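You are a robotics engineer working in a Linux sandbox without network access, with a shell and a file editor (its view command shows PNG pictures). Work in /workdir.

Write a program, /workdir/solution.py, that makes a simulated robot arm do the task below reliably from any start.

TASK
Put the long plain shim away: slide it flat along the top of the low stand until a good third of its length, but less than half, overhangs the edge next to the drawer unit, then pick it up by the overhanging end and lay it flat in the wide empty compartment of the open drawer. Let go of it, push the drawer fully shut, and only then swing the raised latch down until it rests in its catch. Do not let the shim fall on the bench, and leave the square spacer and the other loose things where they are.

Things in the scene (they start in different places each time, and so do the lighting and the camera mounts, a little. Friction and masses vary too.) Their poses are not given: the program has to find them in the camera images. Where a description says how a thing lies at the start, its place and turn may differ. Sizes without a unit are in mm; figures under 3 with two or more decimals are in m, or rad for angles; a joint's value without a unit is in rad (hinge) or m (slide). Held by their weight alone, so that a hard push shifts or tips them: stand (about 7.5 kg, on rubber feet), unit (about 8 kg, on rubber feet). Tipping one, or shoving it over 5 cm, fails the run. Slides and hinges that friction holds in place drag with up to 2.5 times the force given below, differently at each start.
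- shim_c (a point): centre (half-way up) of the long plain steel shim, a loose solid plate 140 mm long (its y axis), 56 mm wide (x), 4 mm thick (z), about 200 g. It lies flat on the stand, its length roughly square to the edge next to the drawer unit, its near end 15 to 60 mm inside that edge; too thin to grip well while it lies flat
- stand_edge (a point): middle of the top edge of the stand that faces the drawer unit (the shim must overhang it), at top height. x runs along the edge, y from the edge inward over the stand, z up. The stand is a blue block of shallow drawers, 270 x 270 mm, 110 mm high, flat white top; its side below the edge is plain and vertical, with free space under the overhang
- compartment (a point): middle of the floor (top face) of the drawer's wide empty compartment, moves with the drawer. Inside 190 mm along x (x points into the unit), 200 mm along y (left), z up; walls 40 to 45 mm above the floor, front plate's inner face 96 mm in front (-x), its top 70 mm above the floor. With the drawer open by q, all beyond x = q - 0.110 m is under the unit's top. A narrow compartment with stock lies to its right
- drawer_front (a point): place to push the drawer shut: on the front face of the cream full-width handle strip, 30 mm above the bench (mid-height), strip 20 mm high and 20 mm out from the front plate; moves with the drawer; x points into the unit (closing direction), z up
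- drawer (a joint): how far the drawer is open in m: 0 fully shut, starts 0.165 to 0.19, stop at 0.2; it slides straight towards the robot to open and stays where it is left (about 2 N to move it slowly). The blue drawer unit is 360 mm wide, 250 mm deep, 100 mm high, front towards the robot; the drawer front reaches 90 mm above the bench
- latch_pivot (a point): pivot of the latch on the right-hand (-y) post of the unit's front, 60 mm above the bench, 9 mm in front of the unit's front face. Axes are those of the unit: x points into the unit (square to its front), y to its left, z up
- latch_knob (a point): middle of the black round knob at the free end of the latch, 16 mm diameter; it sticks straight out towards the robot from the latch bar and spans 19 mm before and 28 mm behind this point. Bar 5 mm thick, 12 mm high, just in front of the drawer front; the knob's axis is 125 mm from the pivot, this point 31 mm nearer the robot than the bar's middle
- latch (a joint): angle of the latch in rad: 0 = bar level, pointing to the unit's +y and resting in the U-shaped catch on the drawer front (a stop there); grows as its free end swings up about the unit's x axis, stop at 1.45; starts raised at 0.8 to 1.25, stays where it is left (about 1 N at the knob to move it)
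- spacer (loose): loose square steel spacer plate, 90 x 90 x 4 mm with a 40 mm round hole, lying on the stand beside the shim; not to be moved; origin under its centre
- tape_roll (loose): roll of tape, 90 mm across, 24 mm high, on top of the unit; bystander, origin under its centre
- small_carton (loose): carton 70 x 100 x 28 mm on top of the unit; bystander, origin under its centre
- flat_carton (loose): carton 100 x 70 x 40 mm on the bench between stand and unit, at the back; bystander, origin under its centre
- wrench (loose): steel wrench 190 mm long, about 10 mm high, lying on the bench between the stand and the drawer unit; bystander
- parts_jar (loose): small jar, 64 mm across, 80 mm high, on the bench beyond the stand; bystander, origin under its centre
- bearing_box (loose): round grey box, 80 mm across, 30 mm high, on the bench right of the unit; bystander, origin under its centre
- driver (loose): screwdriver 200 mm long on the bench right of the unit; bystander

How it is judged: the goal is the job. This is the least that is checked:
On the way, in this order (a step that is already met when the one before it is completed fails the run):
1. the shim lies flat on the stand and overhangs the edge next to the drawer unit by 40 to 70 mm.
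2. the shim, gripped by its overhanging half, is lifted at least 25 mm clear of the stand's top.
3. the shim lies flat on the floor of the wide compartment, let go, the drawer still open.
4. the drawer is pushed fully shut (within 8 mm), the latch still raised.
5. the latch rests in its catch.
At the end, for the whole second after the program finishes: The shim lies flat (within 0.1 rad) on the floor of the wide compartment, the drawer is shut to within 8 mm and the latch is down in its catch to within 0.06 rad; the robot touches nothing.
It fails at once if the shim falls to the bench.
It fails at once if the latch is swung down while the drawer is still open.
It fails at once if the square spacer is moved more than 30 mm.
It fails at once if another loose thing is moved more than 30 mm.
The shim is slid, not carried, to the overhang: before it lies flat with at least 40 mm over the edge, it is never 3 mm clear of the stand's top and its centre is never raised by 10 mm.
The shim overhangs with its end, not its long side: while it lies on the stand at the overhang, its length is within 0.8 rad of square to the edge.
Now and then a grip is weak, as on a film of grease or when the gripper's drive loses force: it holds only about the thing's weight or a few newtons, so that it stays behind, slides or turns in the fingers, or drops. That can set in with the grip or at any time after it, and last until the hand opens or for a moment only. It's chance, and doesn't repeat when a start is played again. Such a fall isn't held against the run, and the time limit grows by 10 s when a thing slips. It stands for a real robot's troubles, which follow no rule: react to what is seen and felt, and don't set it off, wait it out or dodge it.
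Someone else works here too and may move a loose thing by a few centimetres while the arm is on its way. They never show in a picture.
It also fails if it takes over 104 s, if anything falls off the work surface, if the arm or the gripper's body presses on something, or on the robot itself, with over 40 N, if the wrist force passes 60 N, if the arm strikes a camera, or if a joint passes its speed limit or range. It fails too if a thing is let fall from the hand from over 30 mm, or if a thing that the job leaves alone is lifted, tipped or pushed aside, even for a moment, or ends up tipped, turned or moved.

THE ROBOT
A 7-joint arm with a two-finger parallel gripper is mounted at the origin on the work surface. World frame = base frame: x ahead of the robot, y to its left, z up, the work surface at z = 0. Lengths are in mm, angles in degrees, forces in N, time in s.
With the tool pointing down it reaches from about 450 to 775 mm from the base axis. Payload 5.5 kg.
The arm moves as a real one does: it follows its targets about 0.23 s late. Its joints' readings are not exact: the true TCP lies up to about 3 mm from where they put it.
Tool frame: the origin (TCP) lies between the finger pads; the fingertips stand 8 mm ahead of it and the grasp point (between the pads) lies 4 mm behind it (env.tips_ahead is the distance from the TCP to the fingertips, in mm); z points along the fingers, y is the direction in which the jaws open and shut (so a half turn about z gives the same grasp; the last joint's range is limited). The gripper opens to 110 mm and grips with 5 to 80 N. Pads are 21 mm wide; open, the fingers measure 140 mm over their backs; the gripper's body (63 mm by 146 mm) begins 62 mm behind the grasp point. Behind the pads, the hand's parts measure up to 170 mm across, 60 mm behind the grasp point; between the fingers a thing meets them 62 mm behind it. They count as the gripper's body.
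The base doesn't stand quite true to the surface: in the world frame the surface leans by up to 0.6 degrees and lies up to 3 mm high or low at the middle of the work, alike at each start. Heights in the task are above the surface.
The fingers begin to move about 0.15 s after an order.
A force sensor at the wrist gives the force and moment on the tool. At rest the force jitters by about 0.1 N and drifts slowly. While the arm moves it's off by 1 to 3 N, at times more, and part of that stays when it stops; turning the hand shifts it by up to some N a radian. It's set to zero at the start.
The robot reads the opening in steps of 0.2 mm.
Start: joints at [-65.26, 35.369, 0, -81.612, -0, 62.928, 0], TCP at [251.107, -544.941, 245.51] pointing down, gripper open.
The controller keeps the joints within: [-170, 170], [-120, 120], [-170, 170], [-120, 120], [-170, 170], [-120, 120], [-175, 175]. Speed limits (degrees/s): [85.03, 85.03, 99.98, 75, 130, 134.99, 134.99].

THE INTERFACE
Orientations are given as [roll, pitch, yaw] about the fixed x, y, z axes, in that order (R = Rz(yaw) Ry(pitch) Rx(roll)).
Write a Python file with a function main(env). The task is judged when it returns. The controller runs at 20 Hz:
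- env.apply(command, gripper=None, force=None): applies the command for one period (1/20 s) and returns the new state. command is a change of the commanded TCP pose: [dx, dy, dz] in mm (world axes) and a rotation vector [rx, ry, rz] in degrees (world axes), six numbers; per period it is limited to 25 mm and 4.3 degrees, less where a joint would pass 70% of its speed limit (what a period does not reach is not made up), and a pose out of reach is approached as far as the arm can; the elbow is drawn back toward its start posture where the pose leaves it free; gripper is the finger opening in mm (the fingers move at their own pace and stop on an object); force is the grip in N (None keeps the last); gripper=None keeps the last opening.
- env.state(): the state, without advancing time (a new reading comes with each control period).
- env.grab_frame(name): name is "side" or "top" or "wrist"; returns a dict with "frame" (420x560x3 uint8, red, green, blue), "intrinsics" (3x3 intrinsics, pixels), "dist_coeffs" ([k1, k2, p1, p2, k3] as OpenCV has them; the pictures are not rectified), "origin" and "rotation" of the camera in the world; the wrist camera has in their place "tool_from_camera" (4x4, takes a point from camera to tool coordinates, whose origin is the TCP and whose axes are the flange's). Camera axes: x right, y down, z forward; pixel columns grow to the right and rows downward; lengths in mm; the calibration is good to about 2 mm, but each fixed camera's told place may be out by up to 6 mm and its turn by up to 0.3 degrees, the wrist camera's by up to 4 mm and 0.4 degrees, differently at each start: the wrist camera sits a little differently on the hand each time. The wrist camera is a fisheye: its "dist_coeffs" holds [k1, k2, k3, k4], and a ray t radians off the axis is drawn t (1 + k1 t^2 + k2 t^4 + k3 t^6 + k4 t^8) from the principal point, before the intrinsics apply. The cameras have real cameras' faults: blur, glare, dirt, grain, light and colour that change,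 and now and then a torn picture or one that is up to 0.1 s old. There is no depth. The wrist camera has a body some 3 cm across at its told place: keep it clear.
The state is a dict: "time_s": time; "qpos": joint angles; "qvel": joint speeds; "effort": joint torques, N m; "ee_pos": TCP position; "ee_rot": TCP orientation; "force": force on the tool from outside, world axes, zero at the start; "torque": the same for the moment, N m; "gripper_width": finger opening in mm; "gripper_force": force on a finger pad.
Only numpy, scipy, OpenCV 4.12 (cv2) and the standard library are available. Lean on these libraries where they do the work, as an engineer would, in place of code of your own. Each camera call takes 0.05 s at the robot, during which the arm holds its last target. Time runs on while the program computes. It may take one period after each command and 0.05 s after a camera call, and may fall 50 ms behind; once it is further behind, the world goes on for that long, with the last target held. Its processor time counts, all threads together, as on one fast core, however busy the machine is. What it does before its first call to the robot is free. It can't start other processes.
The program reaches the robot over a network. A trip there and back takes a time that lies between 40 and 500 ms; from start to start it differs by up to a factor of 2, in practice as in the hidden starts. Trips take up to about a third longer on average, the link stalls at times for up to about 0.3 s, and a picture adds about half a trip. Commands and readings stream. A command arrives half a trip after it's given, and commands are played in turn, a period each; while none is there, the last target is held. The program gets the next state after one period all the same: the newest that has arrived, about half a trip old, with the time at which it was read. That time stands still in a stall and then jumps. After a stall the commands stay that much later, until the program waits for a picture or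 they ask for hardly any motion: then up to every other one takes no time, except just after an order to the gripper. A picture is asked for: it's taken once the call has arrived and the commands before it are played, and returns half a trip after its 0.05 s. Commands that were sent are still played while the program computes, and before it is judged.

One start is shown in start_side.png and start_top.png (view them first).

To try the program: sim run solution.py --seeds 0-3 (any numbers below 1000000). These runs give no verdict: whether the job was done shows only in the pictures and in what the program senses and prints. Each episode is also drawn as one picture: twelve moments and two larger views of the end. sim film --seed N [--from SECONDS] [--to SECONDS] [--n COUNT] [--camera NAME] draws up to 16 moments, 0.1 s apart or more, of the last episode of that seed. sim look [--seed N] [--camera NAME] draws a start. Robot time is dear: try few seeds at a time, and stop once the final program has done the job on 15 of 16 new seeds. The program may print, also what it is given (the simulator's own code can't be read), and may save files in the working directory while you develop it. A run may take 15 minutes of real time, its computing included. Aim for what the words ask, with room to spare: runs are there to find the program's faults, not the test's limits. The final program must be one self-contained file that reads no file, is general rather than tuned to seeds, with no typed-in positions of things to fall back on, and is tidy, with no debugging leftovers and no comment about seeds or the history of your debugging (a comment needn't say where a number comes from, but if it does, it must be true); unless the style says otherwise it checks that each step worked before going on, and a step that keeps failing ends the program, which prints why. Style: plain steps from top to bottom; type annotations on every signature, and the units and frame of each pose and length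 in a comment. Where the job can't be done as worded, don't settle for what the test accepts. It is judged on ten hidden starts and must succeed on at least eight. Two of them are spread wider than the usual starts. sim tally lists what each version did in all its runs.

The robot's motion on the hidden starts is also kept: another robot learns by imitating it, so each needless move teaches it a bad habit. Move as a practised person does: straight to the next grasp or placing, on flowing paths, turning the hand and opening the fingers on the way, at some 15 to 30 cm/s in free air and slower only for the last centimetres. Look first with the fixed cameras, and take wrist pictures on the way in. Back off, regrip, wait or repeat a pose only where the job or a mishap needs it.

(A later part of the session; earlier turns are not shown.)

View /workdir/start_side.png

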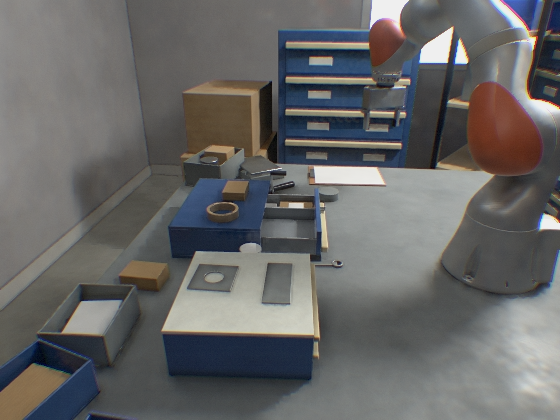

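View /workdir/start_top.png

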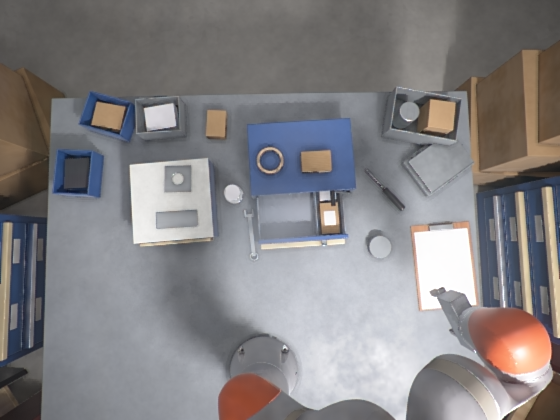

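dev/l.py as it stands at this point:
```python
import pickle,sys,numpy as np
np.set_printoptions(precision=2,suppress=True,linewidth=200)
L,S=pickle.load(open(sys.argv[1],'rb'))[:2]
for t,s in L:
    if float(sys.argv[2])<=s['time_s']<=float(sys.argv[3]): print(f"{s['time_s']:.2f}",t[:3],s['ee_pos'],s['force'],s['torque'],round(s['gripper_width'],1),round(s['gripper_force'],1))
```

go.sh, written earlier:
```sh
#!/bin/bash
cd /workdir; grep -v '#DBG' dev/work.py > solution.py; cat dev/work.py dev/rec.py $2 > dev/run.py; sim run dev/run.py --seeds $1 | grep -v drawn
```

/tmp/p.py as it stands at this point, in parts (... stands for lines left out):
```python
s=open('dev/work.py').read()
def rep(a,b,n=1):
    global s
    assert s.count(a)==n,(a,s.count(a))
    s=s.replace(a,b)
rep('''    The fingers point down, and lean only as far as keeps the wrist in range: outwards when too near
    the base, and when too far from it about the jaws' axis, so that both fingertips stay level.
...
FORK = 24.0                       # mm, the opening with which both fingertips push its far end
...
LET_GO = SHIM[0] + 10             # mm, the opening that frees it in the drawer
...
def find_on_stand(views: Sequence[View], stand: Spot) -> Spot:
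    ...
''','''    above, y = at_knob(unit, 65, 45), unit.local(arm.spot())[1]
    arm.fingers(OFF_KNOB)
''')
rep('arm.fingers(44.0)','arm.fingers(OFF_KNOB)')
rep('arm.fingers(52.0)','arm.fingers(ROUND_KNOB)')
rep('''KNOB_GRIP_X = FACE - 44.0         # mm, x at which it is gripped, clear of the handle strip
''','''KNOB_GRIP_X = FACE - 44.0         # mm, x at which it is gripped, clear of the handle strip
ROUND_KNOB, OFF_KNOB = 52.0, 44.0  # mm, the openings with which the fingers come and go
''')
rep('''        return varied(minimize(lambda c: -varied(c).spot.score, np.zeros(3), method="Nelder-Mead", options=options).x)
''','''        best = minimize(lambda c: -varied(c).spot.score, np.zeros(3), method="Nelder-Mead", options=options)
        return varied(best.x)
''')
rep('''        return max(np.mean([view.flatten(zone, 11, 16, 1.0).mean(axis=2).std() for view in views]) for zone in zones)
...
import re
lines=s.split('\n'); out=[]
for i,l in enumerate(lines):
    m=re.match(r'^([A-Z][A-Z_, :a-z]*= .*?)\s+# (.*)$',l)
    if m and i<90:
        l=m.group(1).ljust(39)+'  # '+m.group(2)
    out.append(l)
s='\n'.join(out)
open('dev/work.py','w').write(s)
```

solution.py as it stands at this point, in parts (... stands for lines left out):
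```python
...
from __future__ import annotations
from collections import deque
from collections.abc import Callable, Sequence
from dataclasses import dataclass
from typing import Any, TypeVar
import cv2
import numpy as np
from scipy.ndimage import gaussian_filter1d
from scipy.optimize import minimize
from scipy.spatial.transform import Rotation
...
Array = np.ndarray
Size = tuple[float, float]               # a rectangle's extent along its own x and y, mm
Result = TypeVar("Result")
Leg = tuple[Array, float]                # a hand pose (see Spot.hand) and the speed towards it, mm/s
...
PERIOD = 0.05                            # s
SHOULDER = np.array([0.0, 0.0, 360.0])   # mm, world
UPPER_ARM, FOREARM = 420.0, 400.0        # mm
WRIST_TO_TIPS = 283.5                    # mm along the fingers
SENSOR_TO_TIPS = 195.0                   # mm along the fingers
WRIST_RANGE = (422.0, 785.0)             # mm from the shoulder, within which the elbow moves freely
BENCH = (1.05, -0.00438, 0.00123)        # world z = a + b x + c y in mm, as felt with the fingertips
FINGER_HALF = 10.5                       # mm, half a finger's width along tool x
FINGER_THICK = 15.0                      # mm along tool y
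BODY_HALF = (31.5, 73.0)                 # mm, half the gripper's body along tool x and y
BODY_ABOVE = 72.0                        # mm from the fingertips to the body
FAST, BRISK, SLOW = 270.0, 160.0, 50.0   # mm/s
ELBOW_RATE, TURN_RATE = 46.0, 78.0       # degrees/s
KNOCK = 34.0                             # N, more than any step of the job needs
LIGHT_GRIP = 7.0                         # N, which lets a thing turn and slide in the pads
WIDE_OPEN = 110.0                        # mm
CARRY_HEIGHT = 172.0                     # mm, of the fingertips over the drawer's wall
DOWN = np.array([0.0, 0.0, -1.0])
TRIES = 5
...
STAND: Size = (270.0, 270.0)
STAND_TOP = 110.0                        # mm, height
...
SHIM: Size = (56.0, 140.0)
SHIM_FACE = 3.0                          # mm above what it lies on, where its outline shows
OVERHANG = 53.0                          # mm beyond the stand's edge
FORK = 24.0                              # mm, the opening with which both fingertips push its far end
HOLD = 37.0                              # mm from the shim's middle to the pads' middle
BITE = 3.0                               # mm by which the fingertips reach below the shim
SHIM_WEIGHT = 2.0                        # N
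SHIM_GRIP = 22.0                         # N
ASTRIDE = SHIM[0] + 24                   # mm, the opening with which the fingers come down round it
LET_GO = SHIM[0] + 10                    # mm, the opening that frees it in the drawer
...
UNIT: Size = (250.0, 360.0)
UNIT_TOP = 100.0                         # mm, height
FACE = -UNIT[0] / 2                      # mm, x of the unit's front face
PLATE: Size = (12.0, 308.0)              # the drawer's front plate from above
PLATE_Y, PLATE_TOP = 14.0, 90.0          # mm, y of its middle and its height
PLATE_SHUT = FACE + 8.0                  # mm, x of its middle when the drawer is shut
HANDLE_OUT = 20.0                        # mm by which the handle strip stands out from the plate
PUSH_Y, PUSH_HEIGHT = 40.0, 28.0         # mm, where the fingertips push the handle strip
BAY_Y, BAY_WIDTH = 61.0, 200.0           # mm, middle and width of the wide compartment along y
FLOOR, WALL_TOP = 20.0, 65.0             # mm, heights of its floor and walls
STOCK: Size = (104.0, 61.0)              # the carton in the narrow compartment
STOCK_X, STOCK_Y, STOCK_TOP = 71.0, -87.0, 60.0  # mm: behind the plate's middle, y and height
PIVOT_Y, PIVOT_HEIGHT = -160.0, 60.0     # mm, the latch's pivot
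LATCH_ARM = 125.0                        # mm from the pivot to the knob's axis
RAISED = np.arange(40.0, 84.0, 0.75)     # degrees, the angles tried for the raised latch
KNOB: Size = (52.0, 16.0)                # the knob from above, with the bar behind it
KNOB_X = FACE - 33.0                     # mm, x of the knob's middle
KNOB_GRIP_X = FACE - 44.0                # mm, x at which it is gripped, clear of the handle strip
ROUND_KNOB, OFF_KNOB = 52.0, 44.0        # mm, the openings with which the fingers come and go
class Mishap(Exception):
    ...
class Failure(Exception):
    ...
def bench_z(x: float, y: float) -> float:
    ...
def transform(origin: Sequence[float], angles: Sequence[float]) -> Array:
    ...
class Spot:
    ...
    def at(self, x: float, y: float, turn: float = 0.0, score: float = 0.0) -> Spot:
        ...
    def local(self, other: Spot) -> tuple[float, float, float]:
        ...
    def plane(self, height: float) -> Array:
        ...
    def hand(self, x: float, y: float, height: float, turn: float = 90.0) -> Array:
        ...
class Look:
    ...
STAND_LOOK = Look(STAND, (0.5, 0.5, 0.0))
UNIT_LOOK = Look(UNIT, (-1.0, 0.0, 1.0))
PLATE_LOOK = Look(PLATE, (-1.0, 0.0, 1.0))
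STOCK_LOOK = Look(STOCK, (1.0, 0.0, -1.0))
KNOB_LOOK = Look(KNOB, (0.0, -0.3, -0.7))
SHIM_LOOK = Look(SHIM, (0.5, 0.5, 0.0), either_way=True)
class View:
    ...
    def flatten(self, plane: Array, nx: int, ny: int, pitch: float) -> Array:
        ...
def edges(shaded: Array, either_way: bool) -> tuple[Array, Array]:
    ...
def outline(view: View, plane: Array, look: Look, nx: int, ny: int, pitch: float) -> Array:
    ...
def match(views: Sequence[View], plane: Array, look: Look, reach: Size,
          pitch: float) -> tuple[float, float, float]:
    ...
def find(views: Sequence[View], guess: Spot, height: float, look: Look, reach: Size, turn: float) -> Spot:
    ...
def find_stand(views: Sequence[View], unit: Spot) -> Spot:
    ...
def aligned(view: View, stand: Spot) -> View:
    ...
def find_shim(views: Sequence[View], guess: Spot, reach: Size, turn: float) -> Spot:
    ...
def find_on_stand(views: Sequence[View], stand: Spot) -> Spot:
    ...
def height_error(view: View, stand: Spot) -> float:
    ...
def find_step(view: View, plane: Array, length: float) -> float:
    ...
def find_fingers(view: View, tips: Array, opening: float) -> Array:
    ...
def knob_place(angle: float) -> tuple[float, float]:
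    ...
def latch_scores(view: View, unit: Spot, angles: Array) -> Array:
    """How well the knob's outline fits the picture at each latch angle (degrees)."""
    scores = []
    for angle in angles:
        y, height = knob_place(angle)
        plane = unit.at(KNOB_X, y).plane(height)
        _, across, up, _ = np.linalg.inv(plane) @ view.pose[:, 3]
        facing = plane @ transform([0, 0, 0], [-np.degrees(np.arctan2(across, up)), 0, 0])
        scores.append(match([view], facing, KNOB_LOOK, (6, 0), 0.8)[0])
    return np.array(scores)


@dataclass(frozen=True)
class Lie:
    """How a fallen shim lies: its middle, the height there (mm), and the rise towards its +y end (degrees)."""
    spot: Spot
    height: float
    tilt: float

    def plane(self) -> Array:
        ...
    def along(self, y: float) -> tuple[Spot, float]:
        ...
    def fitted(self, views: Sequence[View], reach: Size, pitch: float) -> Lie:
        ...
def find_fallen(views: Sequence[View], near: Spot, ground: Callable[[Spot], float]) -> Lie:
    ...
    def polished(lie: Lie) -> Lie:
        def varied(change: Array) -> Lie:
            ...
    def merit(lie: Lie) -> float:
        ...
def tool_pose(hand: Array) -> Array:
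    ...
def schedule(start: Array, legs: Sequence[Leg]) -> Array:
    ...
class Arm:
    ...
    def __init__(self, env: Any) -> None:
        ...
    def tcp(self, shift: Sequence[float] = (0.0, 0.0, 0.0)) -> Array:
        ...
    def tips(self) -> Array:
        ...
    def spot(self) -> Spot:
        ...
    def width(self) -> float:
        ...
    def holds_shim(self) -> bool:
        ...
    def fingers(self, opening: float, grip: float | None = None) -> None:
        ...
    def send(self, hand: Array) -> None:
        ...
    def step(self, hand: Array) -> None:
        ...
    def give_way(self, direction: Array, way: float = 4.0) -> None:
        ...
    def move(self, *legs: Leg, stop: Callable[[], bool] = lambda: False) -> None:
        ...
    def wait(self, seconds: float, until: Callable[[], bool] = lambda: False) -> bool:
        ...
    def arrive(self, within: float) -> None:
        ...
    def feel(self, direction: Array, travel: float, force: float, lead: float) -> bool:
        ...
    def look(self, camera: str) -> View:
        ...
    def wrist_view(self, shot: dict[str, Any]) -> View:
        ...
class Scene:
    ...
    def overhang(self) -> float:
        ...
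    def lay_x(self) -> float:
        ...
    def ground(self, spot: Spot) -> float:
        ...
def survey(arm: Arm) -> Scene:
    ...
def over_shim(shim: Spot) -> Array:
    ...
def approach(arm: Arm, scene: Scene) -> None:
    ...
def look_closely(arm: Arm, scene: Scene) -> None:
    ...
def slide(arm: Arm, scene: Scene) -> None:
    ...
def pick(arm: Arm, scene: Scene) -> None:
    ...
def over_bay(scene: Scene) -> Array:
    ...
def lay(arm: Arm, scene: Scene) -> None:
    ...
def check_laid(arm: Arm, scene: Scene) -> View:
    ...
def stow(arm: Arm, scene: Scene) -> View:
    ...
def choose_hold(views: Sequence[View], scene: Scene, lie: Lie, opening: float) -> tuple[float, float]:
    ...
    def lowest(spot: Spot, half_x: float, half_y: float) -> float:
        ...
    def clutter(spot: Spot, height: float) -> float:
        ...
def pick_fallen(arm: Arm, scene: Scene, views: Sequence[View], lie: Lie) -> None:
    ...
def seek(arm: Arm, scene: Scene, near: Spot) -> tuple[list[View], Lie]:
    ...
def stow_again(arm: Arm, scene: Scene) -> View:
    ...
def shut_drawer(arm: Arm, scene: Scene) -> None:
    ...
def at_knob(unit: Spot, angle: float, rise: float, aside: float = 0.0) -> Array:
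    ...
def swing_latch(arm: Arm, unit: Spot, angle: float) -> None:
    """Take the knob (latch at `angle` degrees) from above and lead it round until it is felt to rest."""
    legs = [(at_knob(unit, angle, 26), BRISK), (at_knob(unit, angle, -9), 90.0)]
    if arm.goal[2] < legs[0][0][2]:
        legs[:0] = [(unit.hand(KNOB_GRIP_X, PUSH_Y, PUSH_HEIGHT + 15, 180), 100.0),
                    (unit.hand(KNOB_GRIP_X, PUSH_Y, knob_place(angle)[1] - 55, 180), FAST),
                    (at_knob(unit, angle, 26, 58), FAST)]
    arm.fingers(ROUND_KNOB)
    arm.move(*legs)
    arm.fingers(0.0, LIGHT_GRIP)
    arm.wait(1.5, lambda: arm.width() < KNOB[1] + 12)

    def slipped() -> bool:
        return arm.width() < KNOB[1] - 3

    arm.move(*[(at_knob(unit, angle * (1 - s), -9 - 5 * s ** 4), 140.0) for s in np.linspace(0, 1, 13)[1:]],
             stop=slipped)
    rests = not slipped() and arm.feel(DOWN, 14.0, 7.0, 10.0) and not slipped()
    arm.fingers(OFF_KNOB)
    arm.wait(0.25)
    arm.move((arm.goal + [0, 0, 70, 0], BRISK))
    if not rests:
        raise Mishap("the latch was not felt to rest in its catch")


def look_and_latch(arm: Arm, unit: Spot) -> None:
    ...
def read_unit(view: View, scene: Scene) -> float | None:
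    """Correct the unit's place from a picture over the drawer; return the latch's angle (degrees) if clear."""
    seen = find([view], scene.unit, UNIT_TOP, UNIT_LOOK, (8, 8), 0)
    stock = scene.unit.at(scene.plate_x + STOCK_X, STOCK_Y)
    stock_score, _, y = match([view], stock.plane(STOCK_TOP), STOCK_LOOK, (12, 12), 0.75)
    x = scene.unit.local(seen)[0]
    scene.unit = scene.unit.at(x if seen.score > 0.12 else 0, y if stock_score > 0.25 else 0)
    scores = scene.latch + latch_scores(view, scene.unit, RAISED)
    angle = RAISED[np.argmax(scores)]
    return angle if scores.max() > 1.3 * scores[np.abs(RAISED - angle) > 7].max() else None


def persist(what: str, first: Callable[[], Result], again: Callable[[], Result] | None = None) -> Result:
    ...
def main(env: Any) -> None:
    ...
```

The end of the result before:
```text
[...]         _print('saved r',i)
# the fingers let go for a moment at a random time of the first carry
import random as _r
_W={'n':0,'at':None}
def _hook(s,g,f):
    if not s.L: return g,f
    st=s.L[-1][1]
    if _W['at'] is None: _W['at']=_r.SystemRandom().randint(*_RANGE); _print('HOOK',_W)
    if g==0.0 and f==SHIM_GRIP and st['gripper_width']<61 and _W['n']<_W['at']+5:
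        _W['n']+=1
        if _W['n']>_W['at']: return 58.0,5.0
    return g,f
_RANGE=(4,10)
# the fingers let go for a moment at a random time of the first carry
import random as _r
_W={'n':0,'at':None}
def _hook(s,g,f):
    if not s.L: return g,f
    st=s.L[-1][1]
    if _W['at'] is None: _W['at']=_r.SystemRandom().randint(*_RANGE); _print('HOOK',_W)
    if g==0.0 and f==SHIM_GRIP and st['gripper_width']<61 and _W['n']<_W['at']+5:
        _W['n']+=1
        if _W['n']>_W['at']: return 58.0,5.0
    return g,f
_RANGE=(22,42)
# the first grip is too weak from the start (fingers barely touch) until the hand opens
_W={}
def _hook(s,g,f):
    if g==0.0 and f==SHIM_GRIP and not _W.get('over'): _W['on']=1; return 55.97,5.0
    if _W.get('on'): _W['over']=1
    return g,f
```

```bash
cd /workdir && dev/go.sh 18; dev/go.sh 0; dev/go.sh 12
```

```text
seed 18: ran (27.32 s, 0.38 s of it while the program computed)
  peaks (forces smoothed over 0.04 s; joint_speed as a share of its limit): {'wrist_N': 23.85, 'joint_speed': 0.43}
  printed:
    survey (474.1,259.6,-6.0|0.21) (478.4,252.4,-5.5|0.22) (783.4,-139.8,0.5|0.60) 0.54 -3.0 (414.1,220.7,-2.0|0.40)
    close (472.3,257.0,-6.5|0.61) [2.6 0.  3.8] (407.5,226.5,-3.0|0.00) (407.5,226.5,-3.5|0.59) (407.0,226.5,-3.0|0.59)
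    pushed (400.5,146.5,-6.5|0.00) (398.5,150.7,-7.5|0.36)
    lift 11.7 64.8 55.55 21.98 [ 0.3  0.4 -1. ]
    laid (554.8,-76.1,0.5|0.00) (554.8,-71.6,0.0|0.50)
    unit [ 2.8 -5.5 -1. ] 0.32
    stock 0.62 3.0 -3.75
    knob 52.0 0.5 0.18
    shut True 1.07 21.06
    latch 52.0 True 19.71 [ -1.  -14.3  12. ] 54.96 24.82
    done: the shim is in the drawer, and the drawer is shut and latched
    saved r 30
1 run
seed 0: ran (29.3 s, 0.49 s of it while the program computed)
  peaks (forces smoothed over 0.04 s; joint_speed as a share of its limit): {'wrist_N': 26.77, 'joint_speed': 0.42}
  printed:
    survey (558.7,243.8,-7.0|0.34) (558.4,243.9,-7.0|0.67) (767.9,-197.2,2.5|0.66) 0.56 -7.0 (621.1,195.1,-13.0|0.42)
    close (554.2,244.6,-7.0|0.60) [-2.1  1.   1.7] (616.9,195.9,-13.0|0.00) (618.3,193.4,-14.0|0.36) (619.1,195.9,-15.0|0.37)
    close again (618.0,194.1,-14.0|0.36) (618.0,194.1,-14.0|0.35)
    pushed (604.2,119.6,-7.0|0.00) (605.6,118.9,-7.0|0.45)
    lift 12.76 75.27 55.55 21.99 [ 0.4 -0.2 -1.7]
    laid (537.2,-145.2,2.5|0.00) (538.7,-145.7,1.5|0.46)
    unit [ 0.2 -2.7  0. ] 0.27
    stock 0.62 -0.75 -1.5
    knob 52.0 0.31 0.24
    shut True -0.86 21.83
    latch 52.0 True 15.68 [-8.  -0.   7.8] 44.49 26.59
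    done: the shim is in the drawer, and the drawer is shut and latched
    saved r 31
1 run
seed 12: ran (29.48 s, 0.42 s of it while the program computed)
  peaks (forces smoothed over 0.04 s; joint_speed as a share of its limit): {'wrist_N': 27.24, 'joint_speed': 0.41}
  printed:
    survey (437.9,406.6,-4.5|0.48) (439.3,407.7,-4.5|0.63) (764.8,-141.0,-4.5|0.62) 0.55 -1.0 (381.0,391.8,-3.0|0.43)
    close (436.6,407.9,-5.0|0.64) [1.5 0.1 2.7] (378.2,392.5,-3.5|0.00) (374.7,392.2,-5.0|0.52) (375.0,392.3,-4.5|0.54)
    pushed (366.2,295.6,-5.0|0.00) (367.1,294.1,-4.0|0.51)
    lift 12.87 81.4 55.55 21.96 [-0.1  0.2 -1.5]
    laid (546.5,-62.6,-4.5|0.00) (548.9,-64.3,-5.5|0.55)
    unit [ 5.5 -6.7 -1. ] 0.33
    stock 0.48 1.5 -4.5
    knob 63.25 0.31 0.18
    shut True -1.11 22.3
    latch 63.25 True 15.68 [-4.6 -1.7 12.4] 42.64 26.95
    done: the shim is in the drawer, and the drawer is shut and latched
    saved r 32
1 run
```

```bash
cd /workdir && python3 dev/l.py data/r30.pkl 22.8 26.2; ls pics | tail -30; sim film --seed 18 --from 23 --to 27.3 --n 8 --camera side
```

```text
22.83 [ 612.96 -223.4   156.51] [ 613.13 -216.2   183.03] [-0.2  -1.45  0.33] [-0.05  0.   -0.  ] 52.0 0.0
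22.87 [ 612.96 -223.4   155.77] [ 613.11 -217.86  181.1 ] [ 0.16 -1.65  0.81] [-0.06 -0.   -0.01] 52.0 0.0
22.93 [ 612.96 -223.4   155.59] [ 613.1  -220.15  176.59] [ 0.   -0.34  0.21] [-0.03  0.   -0.01] 52.0 0.0
22.97 [ 612.96 -223.4   155.59] [ 613.09 -220.96  174.16] [ 0.22 -0.58  0.66] [-0.02 -0.   -0.01] 52.0 0.0
23.03 [ 612.96 -223.4   155.59] [ 613.02 -221.98  169.23] [ 0.53 -0.56 -0.04] [-0.01 -0.   -0.01] 52.0 0.0
23.07 [ 612.96 -223.4   155.59] [ 613.04 -222.27  166.93] [ 1.02  0.12 -0.7 ] [-0.01 -0.01 -0.  ] 52.0 0.0
23.12 [ 612.96 -223.4   155.59] [ 612.99 -222.7   163.44] [ 0.35 -0.35 -1.24] [-0.    0.   -0.01] 52.0 0.0
23.18 [ 612.96 -223.4   155.59] [ 612.97 -222.93  160.78] [-0.25 -0.6  -0.79] [-0.01  0.   -0.01] 52.0 0.0
23.23 [ 612.96 -223.4   155.59] [ 612.91 -223.12  159.12] [-0.19 -0.6  -0.53] [ 0.   -0.   -0.01] 52.0 0.0
23.27 [ 612.96 -223.4   155.59] [ 612.93 -223.25  158.14] [ 0.2  -0.71 -0.47] [ 0.01 -0.   -0.01] 52.0 0.0
23.32 [ 612.96 -223.4   155.59] [ 612.97 -223.25  157.32] [ 0.46 -0.47 -0.27] [ 0.   -0.   -0.01] 51.5 0.0
23.38 [ 612.96 -223.4   155.59] [ 612.95 -223.3   156.73] [ 0.08 -0.61 -0.22] [ 0.01 -0.   -0.  ] 40.3 0.0
23.42 [ 612.96 -223.4   155.59] [ 612.95 -223.38  156.43] [-0.15 -0.59  0.03] [ 0.   -0.   -0.01] 26.0 0.0
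23.48 [ 612.96 -223.21  155.43] [ 612.89 -223.6   156.06] [-1.07 -2.02  2.23] [-0.32  0.17 -0.04] 15.7 7.0
23.53 [ 612.95 -222.35  154.69] [ 612.9  -223.58  155.96] [-1.54 -1.4   2.91] [-0.23  0.29 -0.04] 15.7 7.0
23.57 [ 612.93 -220.39  152.95] [ 612.86 -223.53  155.87] [-1.57 -0.92  3.45] [-0.14  0.33 -0.04] 15.7 7.0
23.63 [ 612.91 -217.19  149.99] [ 612.91 -223.5   155.83] [-1.84 -0.48  4.12] [-0.06  0.39 -0.04] 15.7 7.0
23.68 [ 612.87 -213.    145.9 ] [ 612.91 -223.45  155.82] [-2.03 -0.25  4.31] [-0.02  0.4  -0.04] 15.7 7.0
23.71 [ 612.83 -208.37  141.04] [ 612.92 -223.41  155.75] [-2.17 -0.28  4.57] [-0.    0.42 -0.04] 15.7 7.0
23.77 [ 612.79 -203.82  135.75] [ 612.91 -223.37  155.66] [-2.15 -0.65  4.86] [ 0.02  0.45 -0.04] 15.7 7.0
23.82 [ 612.75 -199.59  130.22] [ 612.9  -223.05  155.38] [-2.32 -0.9   4.88] [-0.    0.47 -0.04] 15.7 7.0
23.88 [ 612.72 -195.68  124.46] [ 612.93 -222.13  154.54] [-2.2  -1.3   4.72] [-0.08  0.49 -0.03] 15.7 7.0
23.91 [ 612.69 -192.1   118.48] [ 612.9  -221.2   153.64] [-2.78 -1.73  4.07] [-0.16  0.52 -0.03] 15.7 7.0
23.98 [ 612.66 -188.87  112.3 ] [ 612.84 -218.38  150.84] [-3.18 -2.63  2.98] [-0.4   0.64 -0.01] 15.7 7.0
24.02 [ 612.63 -186.    105.95] [ 612.82 -216.07  148.42] [-3.06 -3.57  3.19] [-0.51  0.66 -0.03] 15.7 7.0
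24.07 [ 612.61 -183.49   99.45] [ 612.84 -212.76  144.86] [-3.01 -3.85  3.15] [-0.54  0.63 -0.05] 15.7 7.0
24.13 [ 612.59 -181.35   92.82] [ 612.84 -207.86  139.23] [-3.49 -2.87  3.76] [-0.5   0.64 -0.05] 15.7 7.0
24.17 [ 612.58 -179.56   86.08] [ 612.82 -205.37  136.1 ] [-2.32 -3.2   3.46] [-0.48  0.64 -0.05] 15.7 7.0
24.22 [ 612.57 -178.13   79.25] [ 612.8  -201.61  131.02] [-2.72 -2.54  3.46] [-0.5   0.64 -0.05] 15.7 7.0
24.27 [ 612.56 -177.04   72.39] [ 612.82 -197.44  124.75] [-3.98 -3.08  3.14] [-0.52  0.67 -0.06] 15.7 7.0
24.31 [ 612.55 -176.28   65.79] [ 612.76 -195.15  120.92] [-4.87 -2.57  3.17] [-0.48  0.75 -0.07] 15.7 7.0
24.36 [ 612.55 -175.79   60.1 ] [ 612.69 -191.93  115.01] [-4.55 -2.57  1.92] [-0.58  0.81 -0.07] 15.7 7.0
24.43 [ 612.54 -175.53   55.9 ] [ 612.64 -187.69  105.74] [-4.16 -4.56  1.68] [-0.88  0.88 -0.08] 15.7 7.0
24.46 [ 612.54 -175.41   53.43] [ 612.6 -186.5  102.6] [-4.45 -5.75  1.65] [-1.03  0.9  -0.08] 15.7 7.0
24.52 [ 612.54 -175.37   52.38] [ 612.62 -183.67   94.  ] [-4.79 -8.41  0.15] [-1.6   0.88 -0.07] 15.7 7.0
24.57 [ 612.54 -175.36   52.15] [ 612.55 -182.05   87.38] [ -4.65 -10.6    0.02] [-2.19  0.82 -0.07] 15.7 7.0
24.63 [ 612.54 -175.36   52.15] [ 612.5  -180.61   79.81] [ -4.09 -14.58   0.33] [-2.83  0.82 -0.06] 15.9 7.0
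24.64 [ 612.54 -175.36   52.15] [ 612.5  -180.44   78.79] [ -4.43 -14.55   0.55] [-2.83  0.81 -0.06] 15.9 7.0
24.69 [ 612.54 -175.36   52.15] [ 612.47 -179.37   72.77] [ -4.17 -14.39   0.81] [-2.82  0.8  -0.06] 16.8 7.0
24.77 [ 612.54 -175.36   52.15] [ 612.37 -178.21   64.44] [ -2.27 -13.91  11.33] [-2.89  0.41 -0.04] 18.8 6.9
24.82 [ 612.54 -175.36   52.15] [ 612.75 -177.71   61.11] [ -0.98 -14.31  12.03] [-2.89  0.22 -0.03] 19.7 7.0
24.88 [ 612.54 -175.36   52.15] [ 612.86 -177.33   58.18] [ -0.39 -14.01  11.59] [-2.85  0.1  -0.02] 20.6 7.0
24.92 [ 612.54 -175.36   52.15] [ 612.9  -177.21   56.98] [  0.1  -14.12  12.01] [-2.84  0.06 -0.02] 20.8 7.0
24.98 [ 612.54 -175.36   52.15] [ 612.9  -177.01   55.39] [  0.13 -14.58  12.17] [-2.81  0.04 -0.03] 21.3 7.0
25.03 [ 612.54 -175.36   52.15] [ 612.95 -176.88   54.42] [  0.13 -14.46  12.31] [-2.8   0.02 -0.02] 21.5 7.0
25.07 [ 612.54 -175.36   52.15] [ 612.95 -176.84   53.95] [  0.31 -14.49  12.42] [-2.8   0.03 -0.02] 21.5 7.0
25.12 [ 612.54 -175.36   52.44] [ 612.94 -176.85   53.62] [  0.11 -14.5   12.35] [-2.8   0.03 -0.02] 21.7 7.0
25.17 [ 612.54 -175.36   53.74] [ 612.96 -176.78   53.33] [  0.33 -14.48  12.55] [-2.78  0.03 -0.02] 21.7 7.0
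25.23 [ 612.54 -175.36   56.74] [ 612.63 -175.84   52.71] [0.06 0.05 0.01] [ 0.05  0.02 -0.01] 32.9 0.0
25.26 [ 612.54 -175.36   61.74] [ 612.58 -175.54   52.49] [ 0.23 -0.12  0.02] [ 0.02  0.   -0.01] 38.5 0.0
25.33 [ 612.54 -175.36   68.44] [ 612.53 -175.41   52.3 ] [ 0.21 -0.33  0.12] [ 0.01 -0.   -0.01] 42.8 0.0
25.38 [ 612.54 -175.36   76.15] [ 612.52 -175.41   52.3 ] [ 0.13 -0.5  -0.15] [-0. -0.  0.] 43.7 0.0
25.43 [ 612.54 -175.36   84.15] [ 612.49 -175.39   52.42] [-0.01 -0.37 -0.33] [ 0.   -0.   -0.01] 43.9 0.0
25.48 [ 612.54 -175.36   92.15] [ 612.51 -175.38   52.99] [ 0.26 -0.36 -0.66] [-0.   -0.01 -0.  ] 43.9 0.0
25.53 [ 612.54 -175.36  100.08] [ 612.46 -175.38   54.6 ] [ 0.01 -0.47 -1.45] [-0.   -0.   -0.01] 43.9 0.0
25.57 [ 612.54 -175.36  107.53] [ 612.45 -175.31   56.16] [ 0.21 -0.44 -1.49] [ 0.01  0.   -0.01] 43.9 0.0
25.63 [ 612.54 -175.36  113.81] [ 612.45 -175.39   60.97] [ 0.21 -0.71 -0.66] [ 0.   -0.   -0.01] 43.9 0.0
25.68 [ 612.54 -175.36  118.31] [ 612.48 -175.36   65.89] [ 0.8  -0.11 -0.74] [0. 0. 0.] 43.9 0.0
25.73 [ 612.54 -175.36  120.89] [ 612.54 -175.42   71.75] [ 0.8   0.06 -0.76] [ 0. -0. -0.] 43.9 0.0
25.78 [ 612.54 -175.36  121.93] [ 612.61 -175.4    78.25] [-0.05  0.17  0.37] [ 0.01  0.   -0.01] 43.9 0.0
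25.82 [ 612.54 -175.36  122.15] [ 612.68 -175.41   84.02] [ 0.33 -0.67  0.55] [ 0.   -0.   -0.01] 43.9 0.0
film_24_9.png
film_25_12.png
film_29_0.png
film_29_2.png
film_29_4.png
film_29_7.png
film_30_13.png
film_33_0.png
film_33_2.png
film_33_4.png
film_34_13.png
film_35_14.png
film_36_14.png
film_42_15.png
film_42_16.png
film_42_17.png
film_42_18.png
film_42_19.png
film_42_20.png
film_43_18.png
film_44_0.png
film_45_12.png
film_9_0.png
look_1.png
m_side0.png
m_side1.png
m_top0.png
m_top1.png
part_0_13.png
part_1_14.png
picture: /workdir/pics/part_2_18.png
```

View /workdir/pics/film_43_18.png

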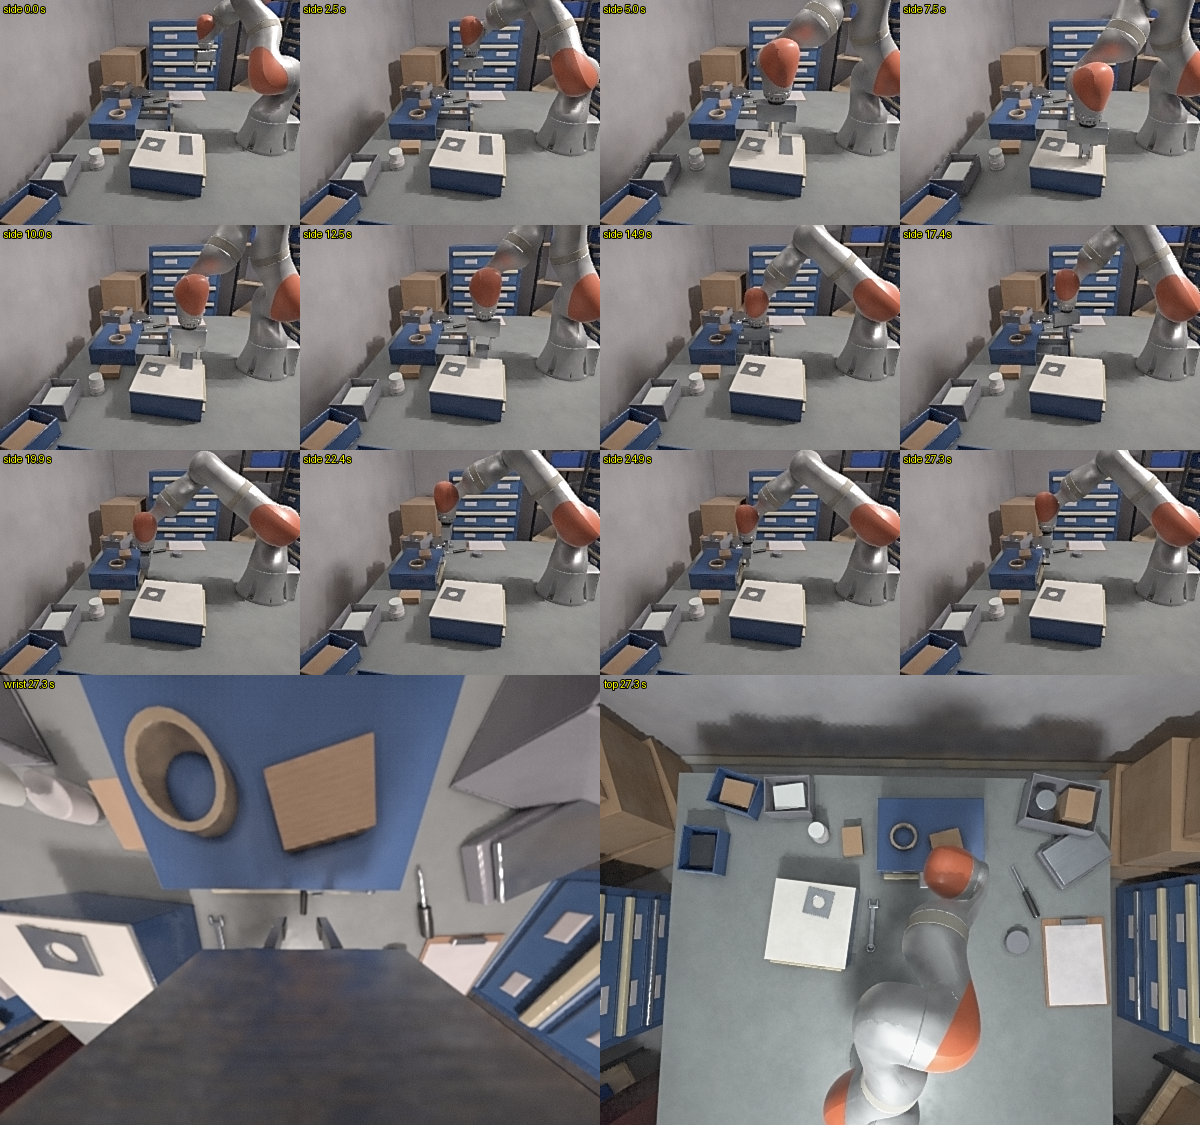

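View /workdir/pics/part_2_18.png

```bash
cd /workdir && cat dev/u.py dev/shots.py; python3 dev/l.py data/r31.pkl 25.6 27.2; python3 dev/l.py data/r32.pkl 26 27.4
```

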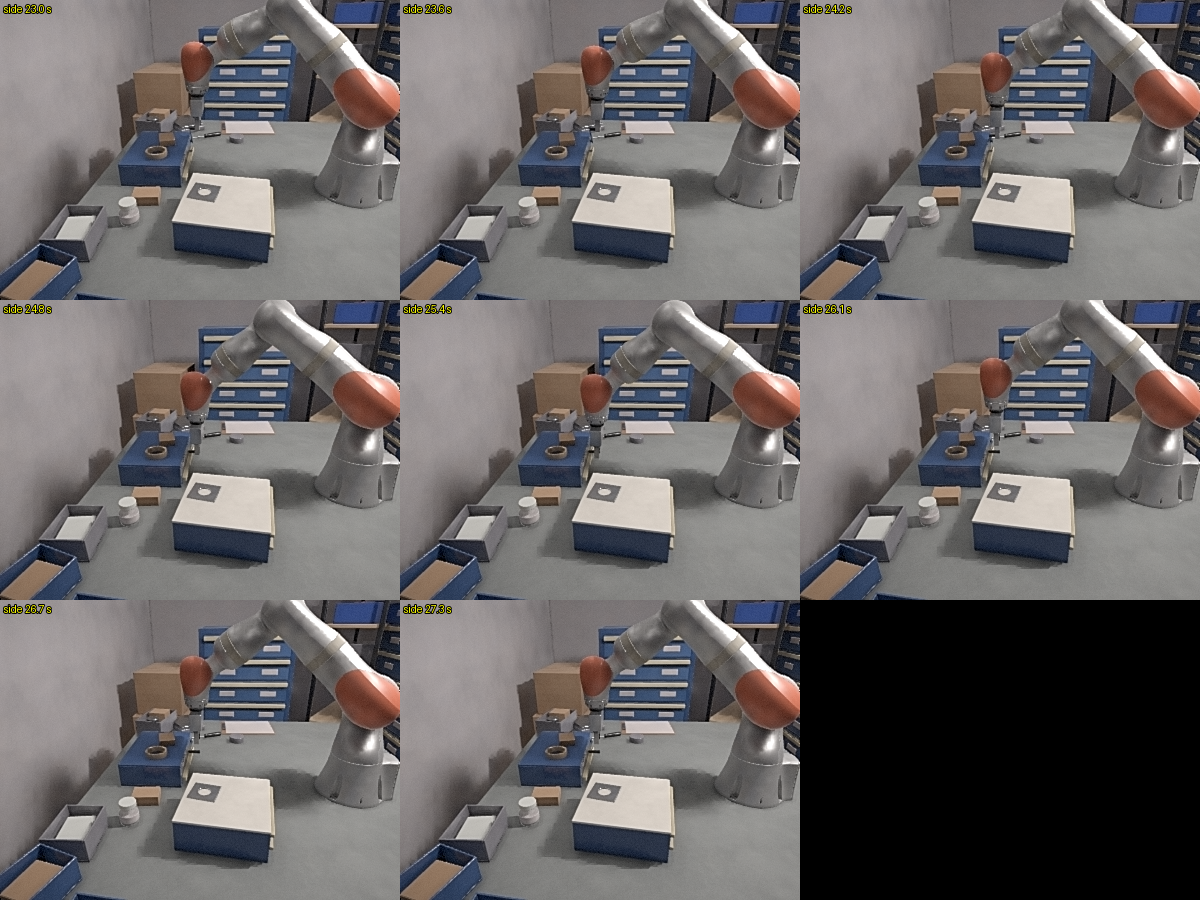

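```text
import sys,pickle,time; sys.path.insert(0,'.')
from solution import *
def V(f,pose=None):
    return View(f,transform(pose[:3],pose[3:])@f['tool_from_camera'] if 'tool_from_camera' in f else transform(f['origin'],f['rotation']))
F=lambda s:f'({s.x:.1f},{s.y:.1f},{s.yaw:.1f}|{s.score:.2f})'
def show(v,plane,nx,ny,p,shade,sc):
    c=v.flatten(plane,nx,ny,p); gx,gy=edges(c,shade)
    g=lambda a:cv2.cvtColor(np.clip(a*127+128,0,255).astype(np.uint8),cv2.COLOR_GRAY2BGR)
    return cv2.resize(np.vstack([(np.exp(c)-20).clip(0,255).astype(np.uint8)[:,:,::-1],g(gx),g(gy)]),None,fx=sc,fy=sc,interpolation=cv2.INTER_NEAREST)
import pickle,sys,numpy as np,cv2
ims=[]
for a in sys.argv[1:]:
    r,sel=a.split(':'); L,S=pickle.load(open(f'data/r{r}.pkl','rb'))[:2]
    for i in (range(len(S)) if sel=='a' else map(int,sel.split(','))):
        tag,name,f,pose,tg,t=S[i]
        im=f['frame'][:,:,::-1].copy(); cv2.putText(im,f'r{r}:{i} {t:.1f}',(5,15),0,.5,(0,255,255)); ims.append(im)
while len(ims)%3: ims.append(ims[0]*0)
cv2.imwrite('pics/a.png',np.vstack([np.hstack(ims[i:i+3]) for i in range(0,len(ims),3)]))
25.61 [ 595.82 -240.25   52.14] [ 596.22 -252.1   106.75] [-8.69  7.47  6.07] [ 1.6   1.5  -0.02] 15.7 7.0
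25.65 [ 595.82 -240.25   52.14] [ 596.12 -249.97  101.45] [-9.4   8.69  6.  ] [ 1.7   1.55 -0.02] 15.9 7.0
25.70 [ 595.82 -240.25   52.14] [ 596.   -247.66   94.94] [-10.27   9.08   6.24] [ 1.85  1.58 -0.01] 15.9 7.0
25.75 [ 595.82 -240.25   52.14] [ 595.83 -245.71   88.34] [-10.2   10.52   6.47] [ 1.98  1.6  -0.01] 15.9 7.0
25.78 [ 595.82 -240.25   52.14] [ 595.86 -244.53   83.99] [-9.34 10.87  4.72] [ 1.99  1.52 -0.02] 15.9 7.0
25.78 [ 595.82 -240.25   52.14] [ 595.86 -244.53   83.99] [-9.34 10.87  4.72] [ 1.99  1.52 -0.02] 15.9 7.0
25.78 [ 595.82 -240.25   52.14] [ 595.86 -244.53   83.99] [-9.34 10.87  4.72] [ 1.99  1.52 -0.02] 15.9 7.0
25.78 [ 595.82 -240.25   52.14] [ 595.86 -244.53   83.99] [-9.34 10.87  4.72] [ 1.99  1.52 -0.02] 15.9 7.0
26.02 [ 595.82 -240.25   52.14] [ 595.48 -240.71   60.  ] [-7.11  3.76  2.08] [ 0.77  1.03 -0.04] 15.7 7.0
26.07 [ 595.82 -240.25   49.99] [ 595.45 -240.54   57.5 ] [-6.76  2.31  2.41] [ 0.51  1.   -0.04] 15.7 7.0
26.10 [ 595.82 -240.25   47.49] [ 595.45 -240.43   56.2 ] [-6.36  1.74  2.57] [ 0.37  0.98 -0.03] 15.7 7.0
26.14 [ 595.82 -240.25   46.19] [ 595.41 -240.43   55.05] [-6.08  1.08  1.7 ] [ 0.25  0.98 -0.03] 15.7 7.0
26.19 [ 595.82 -240.25   45.03] [ 595.45 -240.39   54.07] [-6.8   0.56  1.91] [ 0.13  0.98 -0.04] 15.7 7.0
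26.26 [ 595.82 -240.25   44.05] [ 595.42 -240.34   53.21] [-6.58  0.14  2.43] [ 0.03  0.99 -0.03] 15.7 7.0
26.31 [ 595.82 -240.25   43.19] [ 595.46 -240.29   52.83] [-6.51 -0.07  2.18] [ 0.01  0.99 -0.03] 15.7 7.0
26.35 [ 595.82 -240.25   42.82] [ 595.41 -240.32   52.6 ] [-6.53 -0.27  2.43] [-0.02  0.99 -0.03] 15.7 7.0
26.38 [ 595.82 -240.25   42.58] [ 595.44 -240.3    52.51] [-6.48 -0.4   2.57] [-0.04  0.99 -0.03] 15.7 7.0
26.43 [ 595.82 -240.25   42.5 ] [ 595.42 -240.28   52.35] [-6.61 -0.45  2.42] [-0.05  1.   -0.04] 15.7 7.0
26.48 [ 595.82 -240.25   42.34] [ 595.44 -240.26   52.22] [-6.88 -0.39  2.8 ] [-0.02  1.03 -0.03] 15.7 7.0
26.53 [ 595.82 -240.25   42.21] [ 595.45 -240.29   51.74] [-7.01  0.01  2.89] [ 0.    1.08 -0.03] 15.7 7.0
26.59 [ 595.82 -240.25   41.73] [ 595.44 -240.24   50.65] [-7.97 -0.02  7.83] [ 0.05  1.18 -0.03] 15.7 7.0
26.64 [ 595.82 -240.25   41.73] [ 595.62 -240.3    49.65] [-5.45  1.02 10.63] [ 0.22  0.79 -0.07] 15.7 7.0
26.71 [ 595.82 -240.25   41.73] [ 595.86 -240.29   48.21] [-3.71  0.74 10.8 ] [ 0.21  0.45 -0.07] 15.7 7.0
26.75 [ 595.82 -240.25   41.73] [ 595.98 -240.3    47.29] [-2.93  0.32 10.88] [ 0.2   0.31 -0.07] 15.7 7.0
26.79 [ 595.82 -240.25   41.73] [ 596.02 -240.29   46.42] [-2.8   0.63 10.9 ] [ 0.18  0.23 -0.06] 15.7 7.0
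26.84 [ 595.82 -240.25   41.73] [ 596.06 -240.3    45.49] [-2.71  0.49 11.05] [ 0.18  0.17 -0.07] 15.7 7.0
26.91 [ 595.82 -240.25   42.02] [ 596.1  -240.3    44.57] [-2.    0.78 10.82] [ 0.16  0.14 -0.06] 15.7 7.0
26.92 [ 595.82 -240.25   43.31] [ 596.09 -240.32   44.46] [-1.91  0.67 10.92] [ 0.17  0.14 -0.07] 15.7 7.0
26.92 [ 595.82 -240.25   46.31] [ 596.09 -240.32   44.46] [-1.91  0.67 10.92] [ 0.17  0.14 -0.07] 15.7 7.0
26.92 [ 595.82 -240.25   51.31] [ 596.09 -240.32   44.46] [-1.91  0.67 10.92] [ 0.17  0.14 -0.07] 15.7 7.0
26.92 [ 595.82 -240.25   58.02] [ 596.09 -240.32   44.46] [-1.91  0.67 10.92] [ 0.17  0.14 -0.07] 15.7 7.0
27.12 [ 595.82 -240.25   65.73] [ 596.12 -240.31   42.86] [-1.61  0.64 10.92] [ 0.18  0.11 -0.06] 15.7 7.0
27.16 [ 595.82 -240.25   73.73] [ 596.15 -240.28   42.73] [ 0.02 -1.08  1.59] [-0.04 -0.07 -0.01] 16.4 0.0
26.00 [ 594.89 -167.35   54.67] [ 593.69 -180.75  108.99] [-6.12  2.18  3.4 ] [ 0.38  1.21 -0.02] 15.7 7.0
26.05 [ 594.89 -167.27   52.94] [ 593.96 -178.07  102.72] [-6.87  3.95  3.74] [ 0.55  1.18 -0.03] 15.7 7.0
26.10 [ 594.9  -167.25   52.34] [ 594.11 -175.65   96.24] [-5.36  4.39  3.11] [ 0.76  1.19 -0.02] 15.7 7.0
26.13 [ 594.9  -167.24   52.24] [ 594.21 -174.21   91.84] [-5.19  4.85  4.45] [ 0.93  1.21 -0.01] 15.7 7.0
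26.18 [ 594.9  -167.24   52.24] [ 594.29 -172.37   85.25] [-5.95  6.58  4.6 ] [ 1.11  1.21 -0.02] 15.7 7.0
26.25 [ 594.9  -167.24   52.24] [ 594.41 -170.35   76.67] [-6.64  7.23  4.02] [ 1.15  1.16 -0.02] 15.7 7.0
26.26 [ 594.9  -167.24   52.24] [ 594.41 -170.2    75.67] [-6.17  7.08  3.43] [ 1.14  1.15 -0.02] 15.7 7.0
26.31 [ 594.9  -167.24   52.24] [ 594.45 -169.22   69.99] [-6.23  6.13  2.69] [ 0.95  1.06 -0.03] 15.7 7.0
26.41 [ 594.9  -167.24   52.24] [ 594.46 -168.08   61.31] [-5.89  2.34  1.07] [ 0.36  0.95 -0.02] 15.7 7.0
26.45 [ 594.9  -167.24   51.29] [ 594.44 -167.88   58.85] [-5.27  1.46  1.48] [ 0.14  0.94 -0.03] 15.7 7.0
26.48 [ 594.9  -167.24   48.83] [ 594.46 -167.79   57.7 ] [-5.23  0.52  1.89] [ 0.03  0.94 -0.03] 15.7 7.0
26.52 [ 594.9  -167.24   47.68] [ 594.47 -167.65   56.14] [-5.07 -0.06  2.  ] [-0.13  0.95 -0.03] 15.7 7.0
26.57 [ 594.9  -167.24   46.12] [ 594.47 -167.61   54.85] [-5.11 -1.1   2.18] [-0.26  0.92 -0.05] 15.7 7.0
26.64 [ 594.9  -167.24   44.84] [ 594.51 -167.54   53.65] [-5.01 -1.65  2.83] [-0.39  0.91 -0.08] 15.7 7.0
26.68 [ 594.9  -167.24   43.64] [ 594.46 -167.54   53.21] [-5.19 -1.73  2.78] [-0.41  0.92 -0.08] 15.7 7.0
26.75 [ 594.9  -167.24   43.2 ] [ 594.51 -167.5    52.65] [-5.35 -1.89  3.02] [-0.43  0.96 -0.08] 15.7 7.0
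26.81 [ 594.9  -167.24   42.64] [ 594.5  -167.49   51.83] [-5.21 -1.97  3.04] [-0.43  0.96 -0.09] 15.7 7.0
26.85 [ 594.9  -167.24   41.82] [ 594.5  -167.47   51.  ] [-5.04 -2.03  3.18] [-0.44  0.93 -0.09] 15.7 7.0
26.90 [ 594.9  -167.24   40.99] [ 594.54 -167.5    49.95] [-4.99 -2.29  3.07] [-0.46  0.91 -0.08] 15.7 7.0
26.95 [ 594.9  -167.24   39.94] [ 594.65 -167.48   48.88] [-4.57 -1.74 12.43] [-0.32  0.85 -0.07] 15.7 7.0
27.00 [ 594.9  -167.24   39.94] [ 594.86 -167.49   47.82] [-2.84 -1.9  12.34] [-0.36  0.57 -0.06] 15.7 7.0
27.05 [ 594.9  -167.24   39.94] [ 594.99 -167.54   46.75] [-1.77 -2.13 12.95] [-0.39  0.4  -0.07] 15.7 7.0
27.11 [ 594.9  -167.24   39.94] [ 595.12 -167.53   45.66] [-1.6  -1.83 12.43] [-0.41  0.27 -0.07] 15.7 7.0
27.16 [ 594.9  -167.24   39.94] [ 595.15 -167.56   44.73] [-1.08 -1.95 12.83] [-0.42  0.22 -0.07] 15.7 7.0
27.19 [ 594.9  -167.24   39.94] [ 595.2  -167.56   44.2 ] [-1.39 -2.14 12.9 ] [-0.42  0.19 -0.06] 15.7 7.0
27.23 [ 594.9  -167.24   40.23] [ 595.21 -167.54   43.47] [-1.12 -2.23 12.75] [-0.44  0.16 -0.06] 15.7 7.0
27.28 [ 594.9  -167.24   41.53] [ 595.24 -167.56   42.69] [-0.49 -2.53 12.51] [-0.44  0.11 -0.06] 15.7 7.0
27.35 [ 594.9  -167.24   44.53] [ 595.22 -167.55   41.79] [ 0.37 -0.02 -0.29] [-0.02  0.    0.  ] 17.2 0.0
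```

```bash
cd /workdir && cat > /tmp/p.py <<'EOF'
s=open('dev/work.py').read()
def rep(a,b,n=1):
    global s
    assert s.count(a)==n,(a,s.count(a))
    s=s.replace(a,b)
rep('(at_knob(unit, angle, -9), 90.0)','(at_knob(unit, angle, -KNOB_BITE), 90.0)')
rep('''    arm.move(*[(at_knob(unit, angle * (1 - s), -9 - 5 * s ** 4), 140.0) for s in np.linspace(0, 1, 13)[1:]],
             stop=slipped)
''','''    arc = [at_knob(unit, angle * (1 - s), -KNOB_BITE - 5 * s ** 4) for s in np.linspace(0, 1, 13)[1:]]
    arm.move(*[(hand, 140.0) for hand in arc], stop=slipped)
''')
rep('''ROUND_KNOB, OFF_KNOB''','''KNOB_BITE = 11.0                         # mm by which the fingertips reach below its axis
ROUND_KNOB, OFF_KNOB''')
rep('''    """How a fallen shim lies: its middle, the height there (mm), and the rise towards its +y end (degrees)."""''','''    """How a fallen shim lies: its middle, the height there (mm), and the rise to its +y end (degrees)."""''')
rep('''    """Correct the unit's place from a picture over the drawer; return the latch's angle (degrees) if clear."""''','''    """Correct the unit's place from a view over the drawer; return the latch's angle (degrees) if clear."""''')
open('dev/work.py','w').write(s)
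EOF
python3 /tmp/p.py; echo 'WRIST_RANGE=(465.0,700.0)' > dev/h_lean.py; dev/go.sh 18 dev/h_lean.py; dev/go.sh 16 dev/h1.py
```

```text
seed 18: ran (27.42 s, 0.44 s of it while the program computed)
  peaks (forces smoothed over 0.04 s; joint_speed as a share of its limit): {'wrist_N': 23.2, 'joint_speed': 0.44}
  printed:
    survey (474.1,259.6,-6.0|0.21) (478.4,252.4,-5.5|0.22) (783.4,-139.8,0.5|0.60) 0.54 -3.0 (414.1,220.7,-2.0|0.40)
    close (472.3,257.0,-6.5|0.61) [2.6 0.  3.8] (407.5,226.5,-3.0|0.00) (407.5,226.5,-3.5|0.58) (407.0,226.5,-3.0|0.58)
    pushed (400.5,146.5,-6.5|0.00) (398.5,150.7,-7.5|0.36)
    lift 11.8 60.47 54.88 22.0 [ 0.   0.7 -1.8]
    laid (554.8,-76.1,0.5|0.00) (554.8,-71.6,0.5|0.52)
    unit [ 2.8 -5.5 -1. ] 0.32
    stock 0.63 3.0 -4.5
    knob 52.0 0.49 0.18
    shut True 1.06 21.19
    latch 52.0 True 18.14 [ -1.1 -14.4  11.2] 53.36 24.93
    done: the shim is in the drawer, and the drawer is shut and latched
    saved r 33
1 run
seed 16: ran (40.64 s, 0.53 s of it while the program computed)
  peaks (forces smoothed over 0.04 s; joint_speed as a share of its limit): {'wrist_N': 22.21, 'joint_speed': 0.44}
  printed:
    survey (579.7,343.2,-2.0|0.40) (581.0,343.1,-2.0|0.67) (746.5,-258.1,4.0|0.51) 0.48 16.0 (507.0,322.9,0.5|0.51)
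    HOOK {'n': 0, 'at': 8}
    close (582.2,351.1,-3.0|0.59) [-2.1 -1.2  1.9] (507.9,332.1,-0.5|0.00) (509.8,333.2,1.0|0.45) (509.5,332.6,1.0|0.46)
    pushed (508.1,236.8,-3.0|0.00) (509.1,236.8,-2.5|0.42)
    lift 12.13 39.25 56.0 4.99 [-0.4 -0.  -1.5]
    putting the shim away: the shim dropped from the fingers
    again (504.5,236.6,4.0|0.00) (507.5,237.1,-3.5|0.49)
    lift 17.76 3.06 55.55 22.0 [-0.2  0.2 -1.5]
    putting the shim away: the shim slipped as it was lifted
    again (507.5,237.1,-3.5|0.49) (505.5,237.7,-3.5|0.55)
    lift 23.54 68.11 55.55 21.95 [-0.4 -0.6 -1.4]
    laid (531.4,-204.2,4.0|0.00) (529.3,-202.8,3.0|0.50)
    unit [ 1.2 -8.  -0.5] 0.2
    stock 0.68 -5.25 -4.5
    knob 70.75 0.59 0.24
    shut True 0.67 33.1
    latch 70.75 True 15.68 [-3.7  4.8  9.9] 38.85 38.06
    done: the shim is in the drawer, and the drawer is shut and latched
    saved r 34
1 run
```

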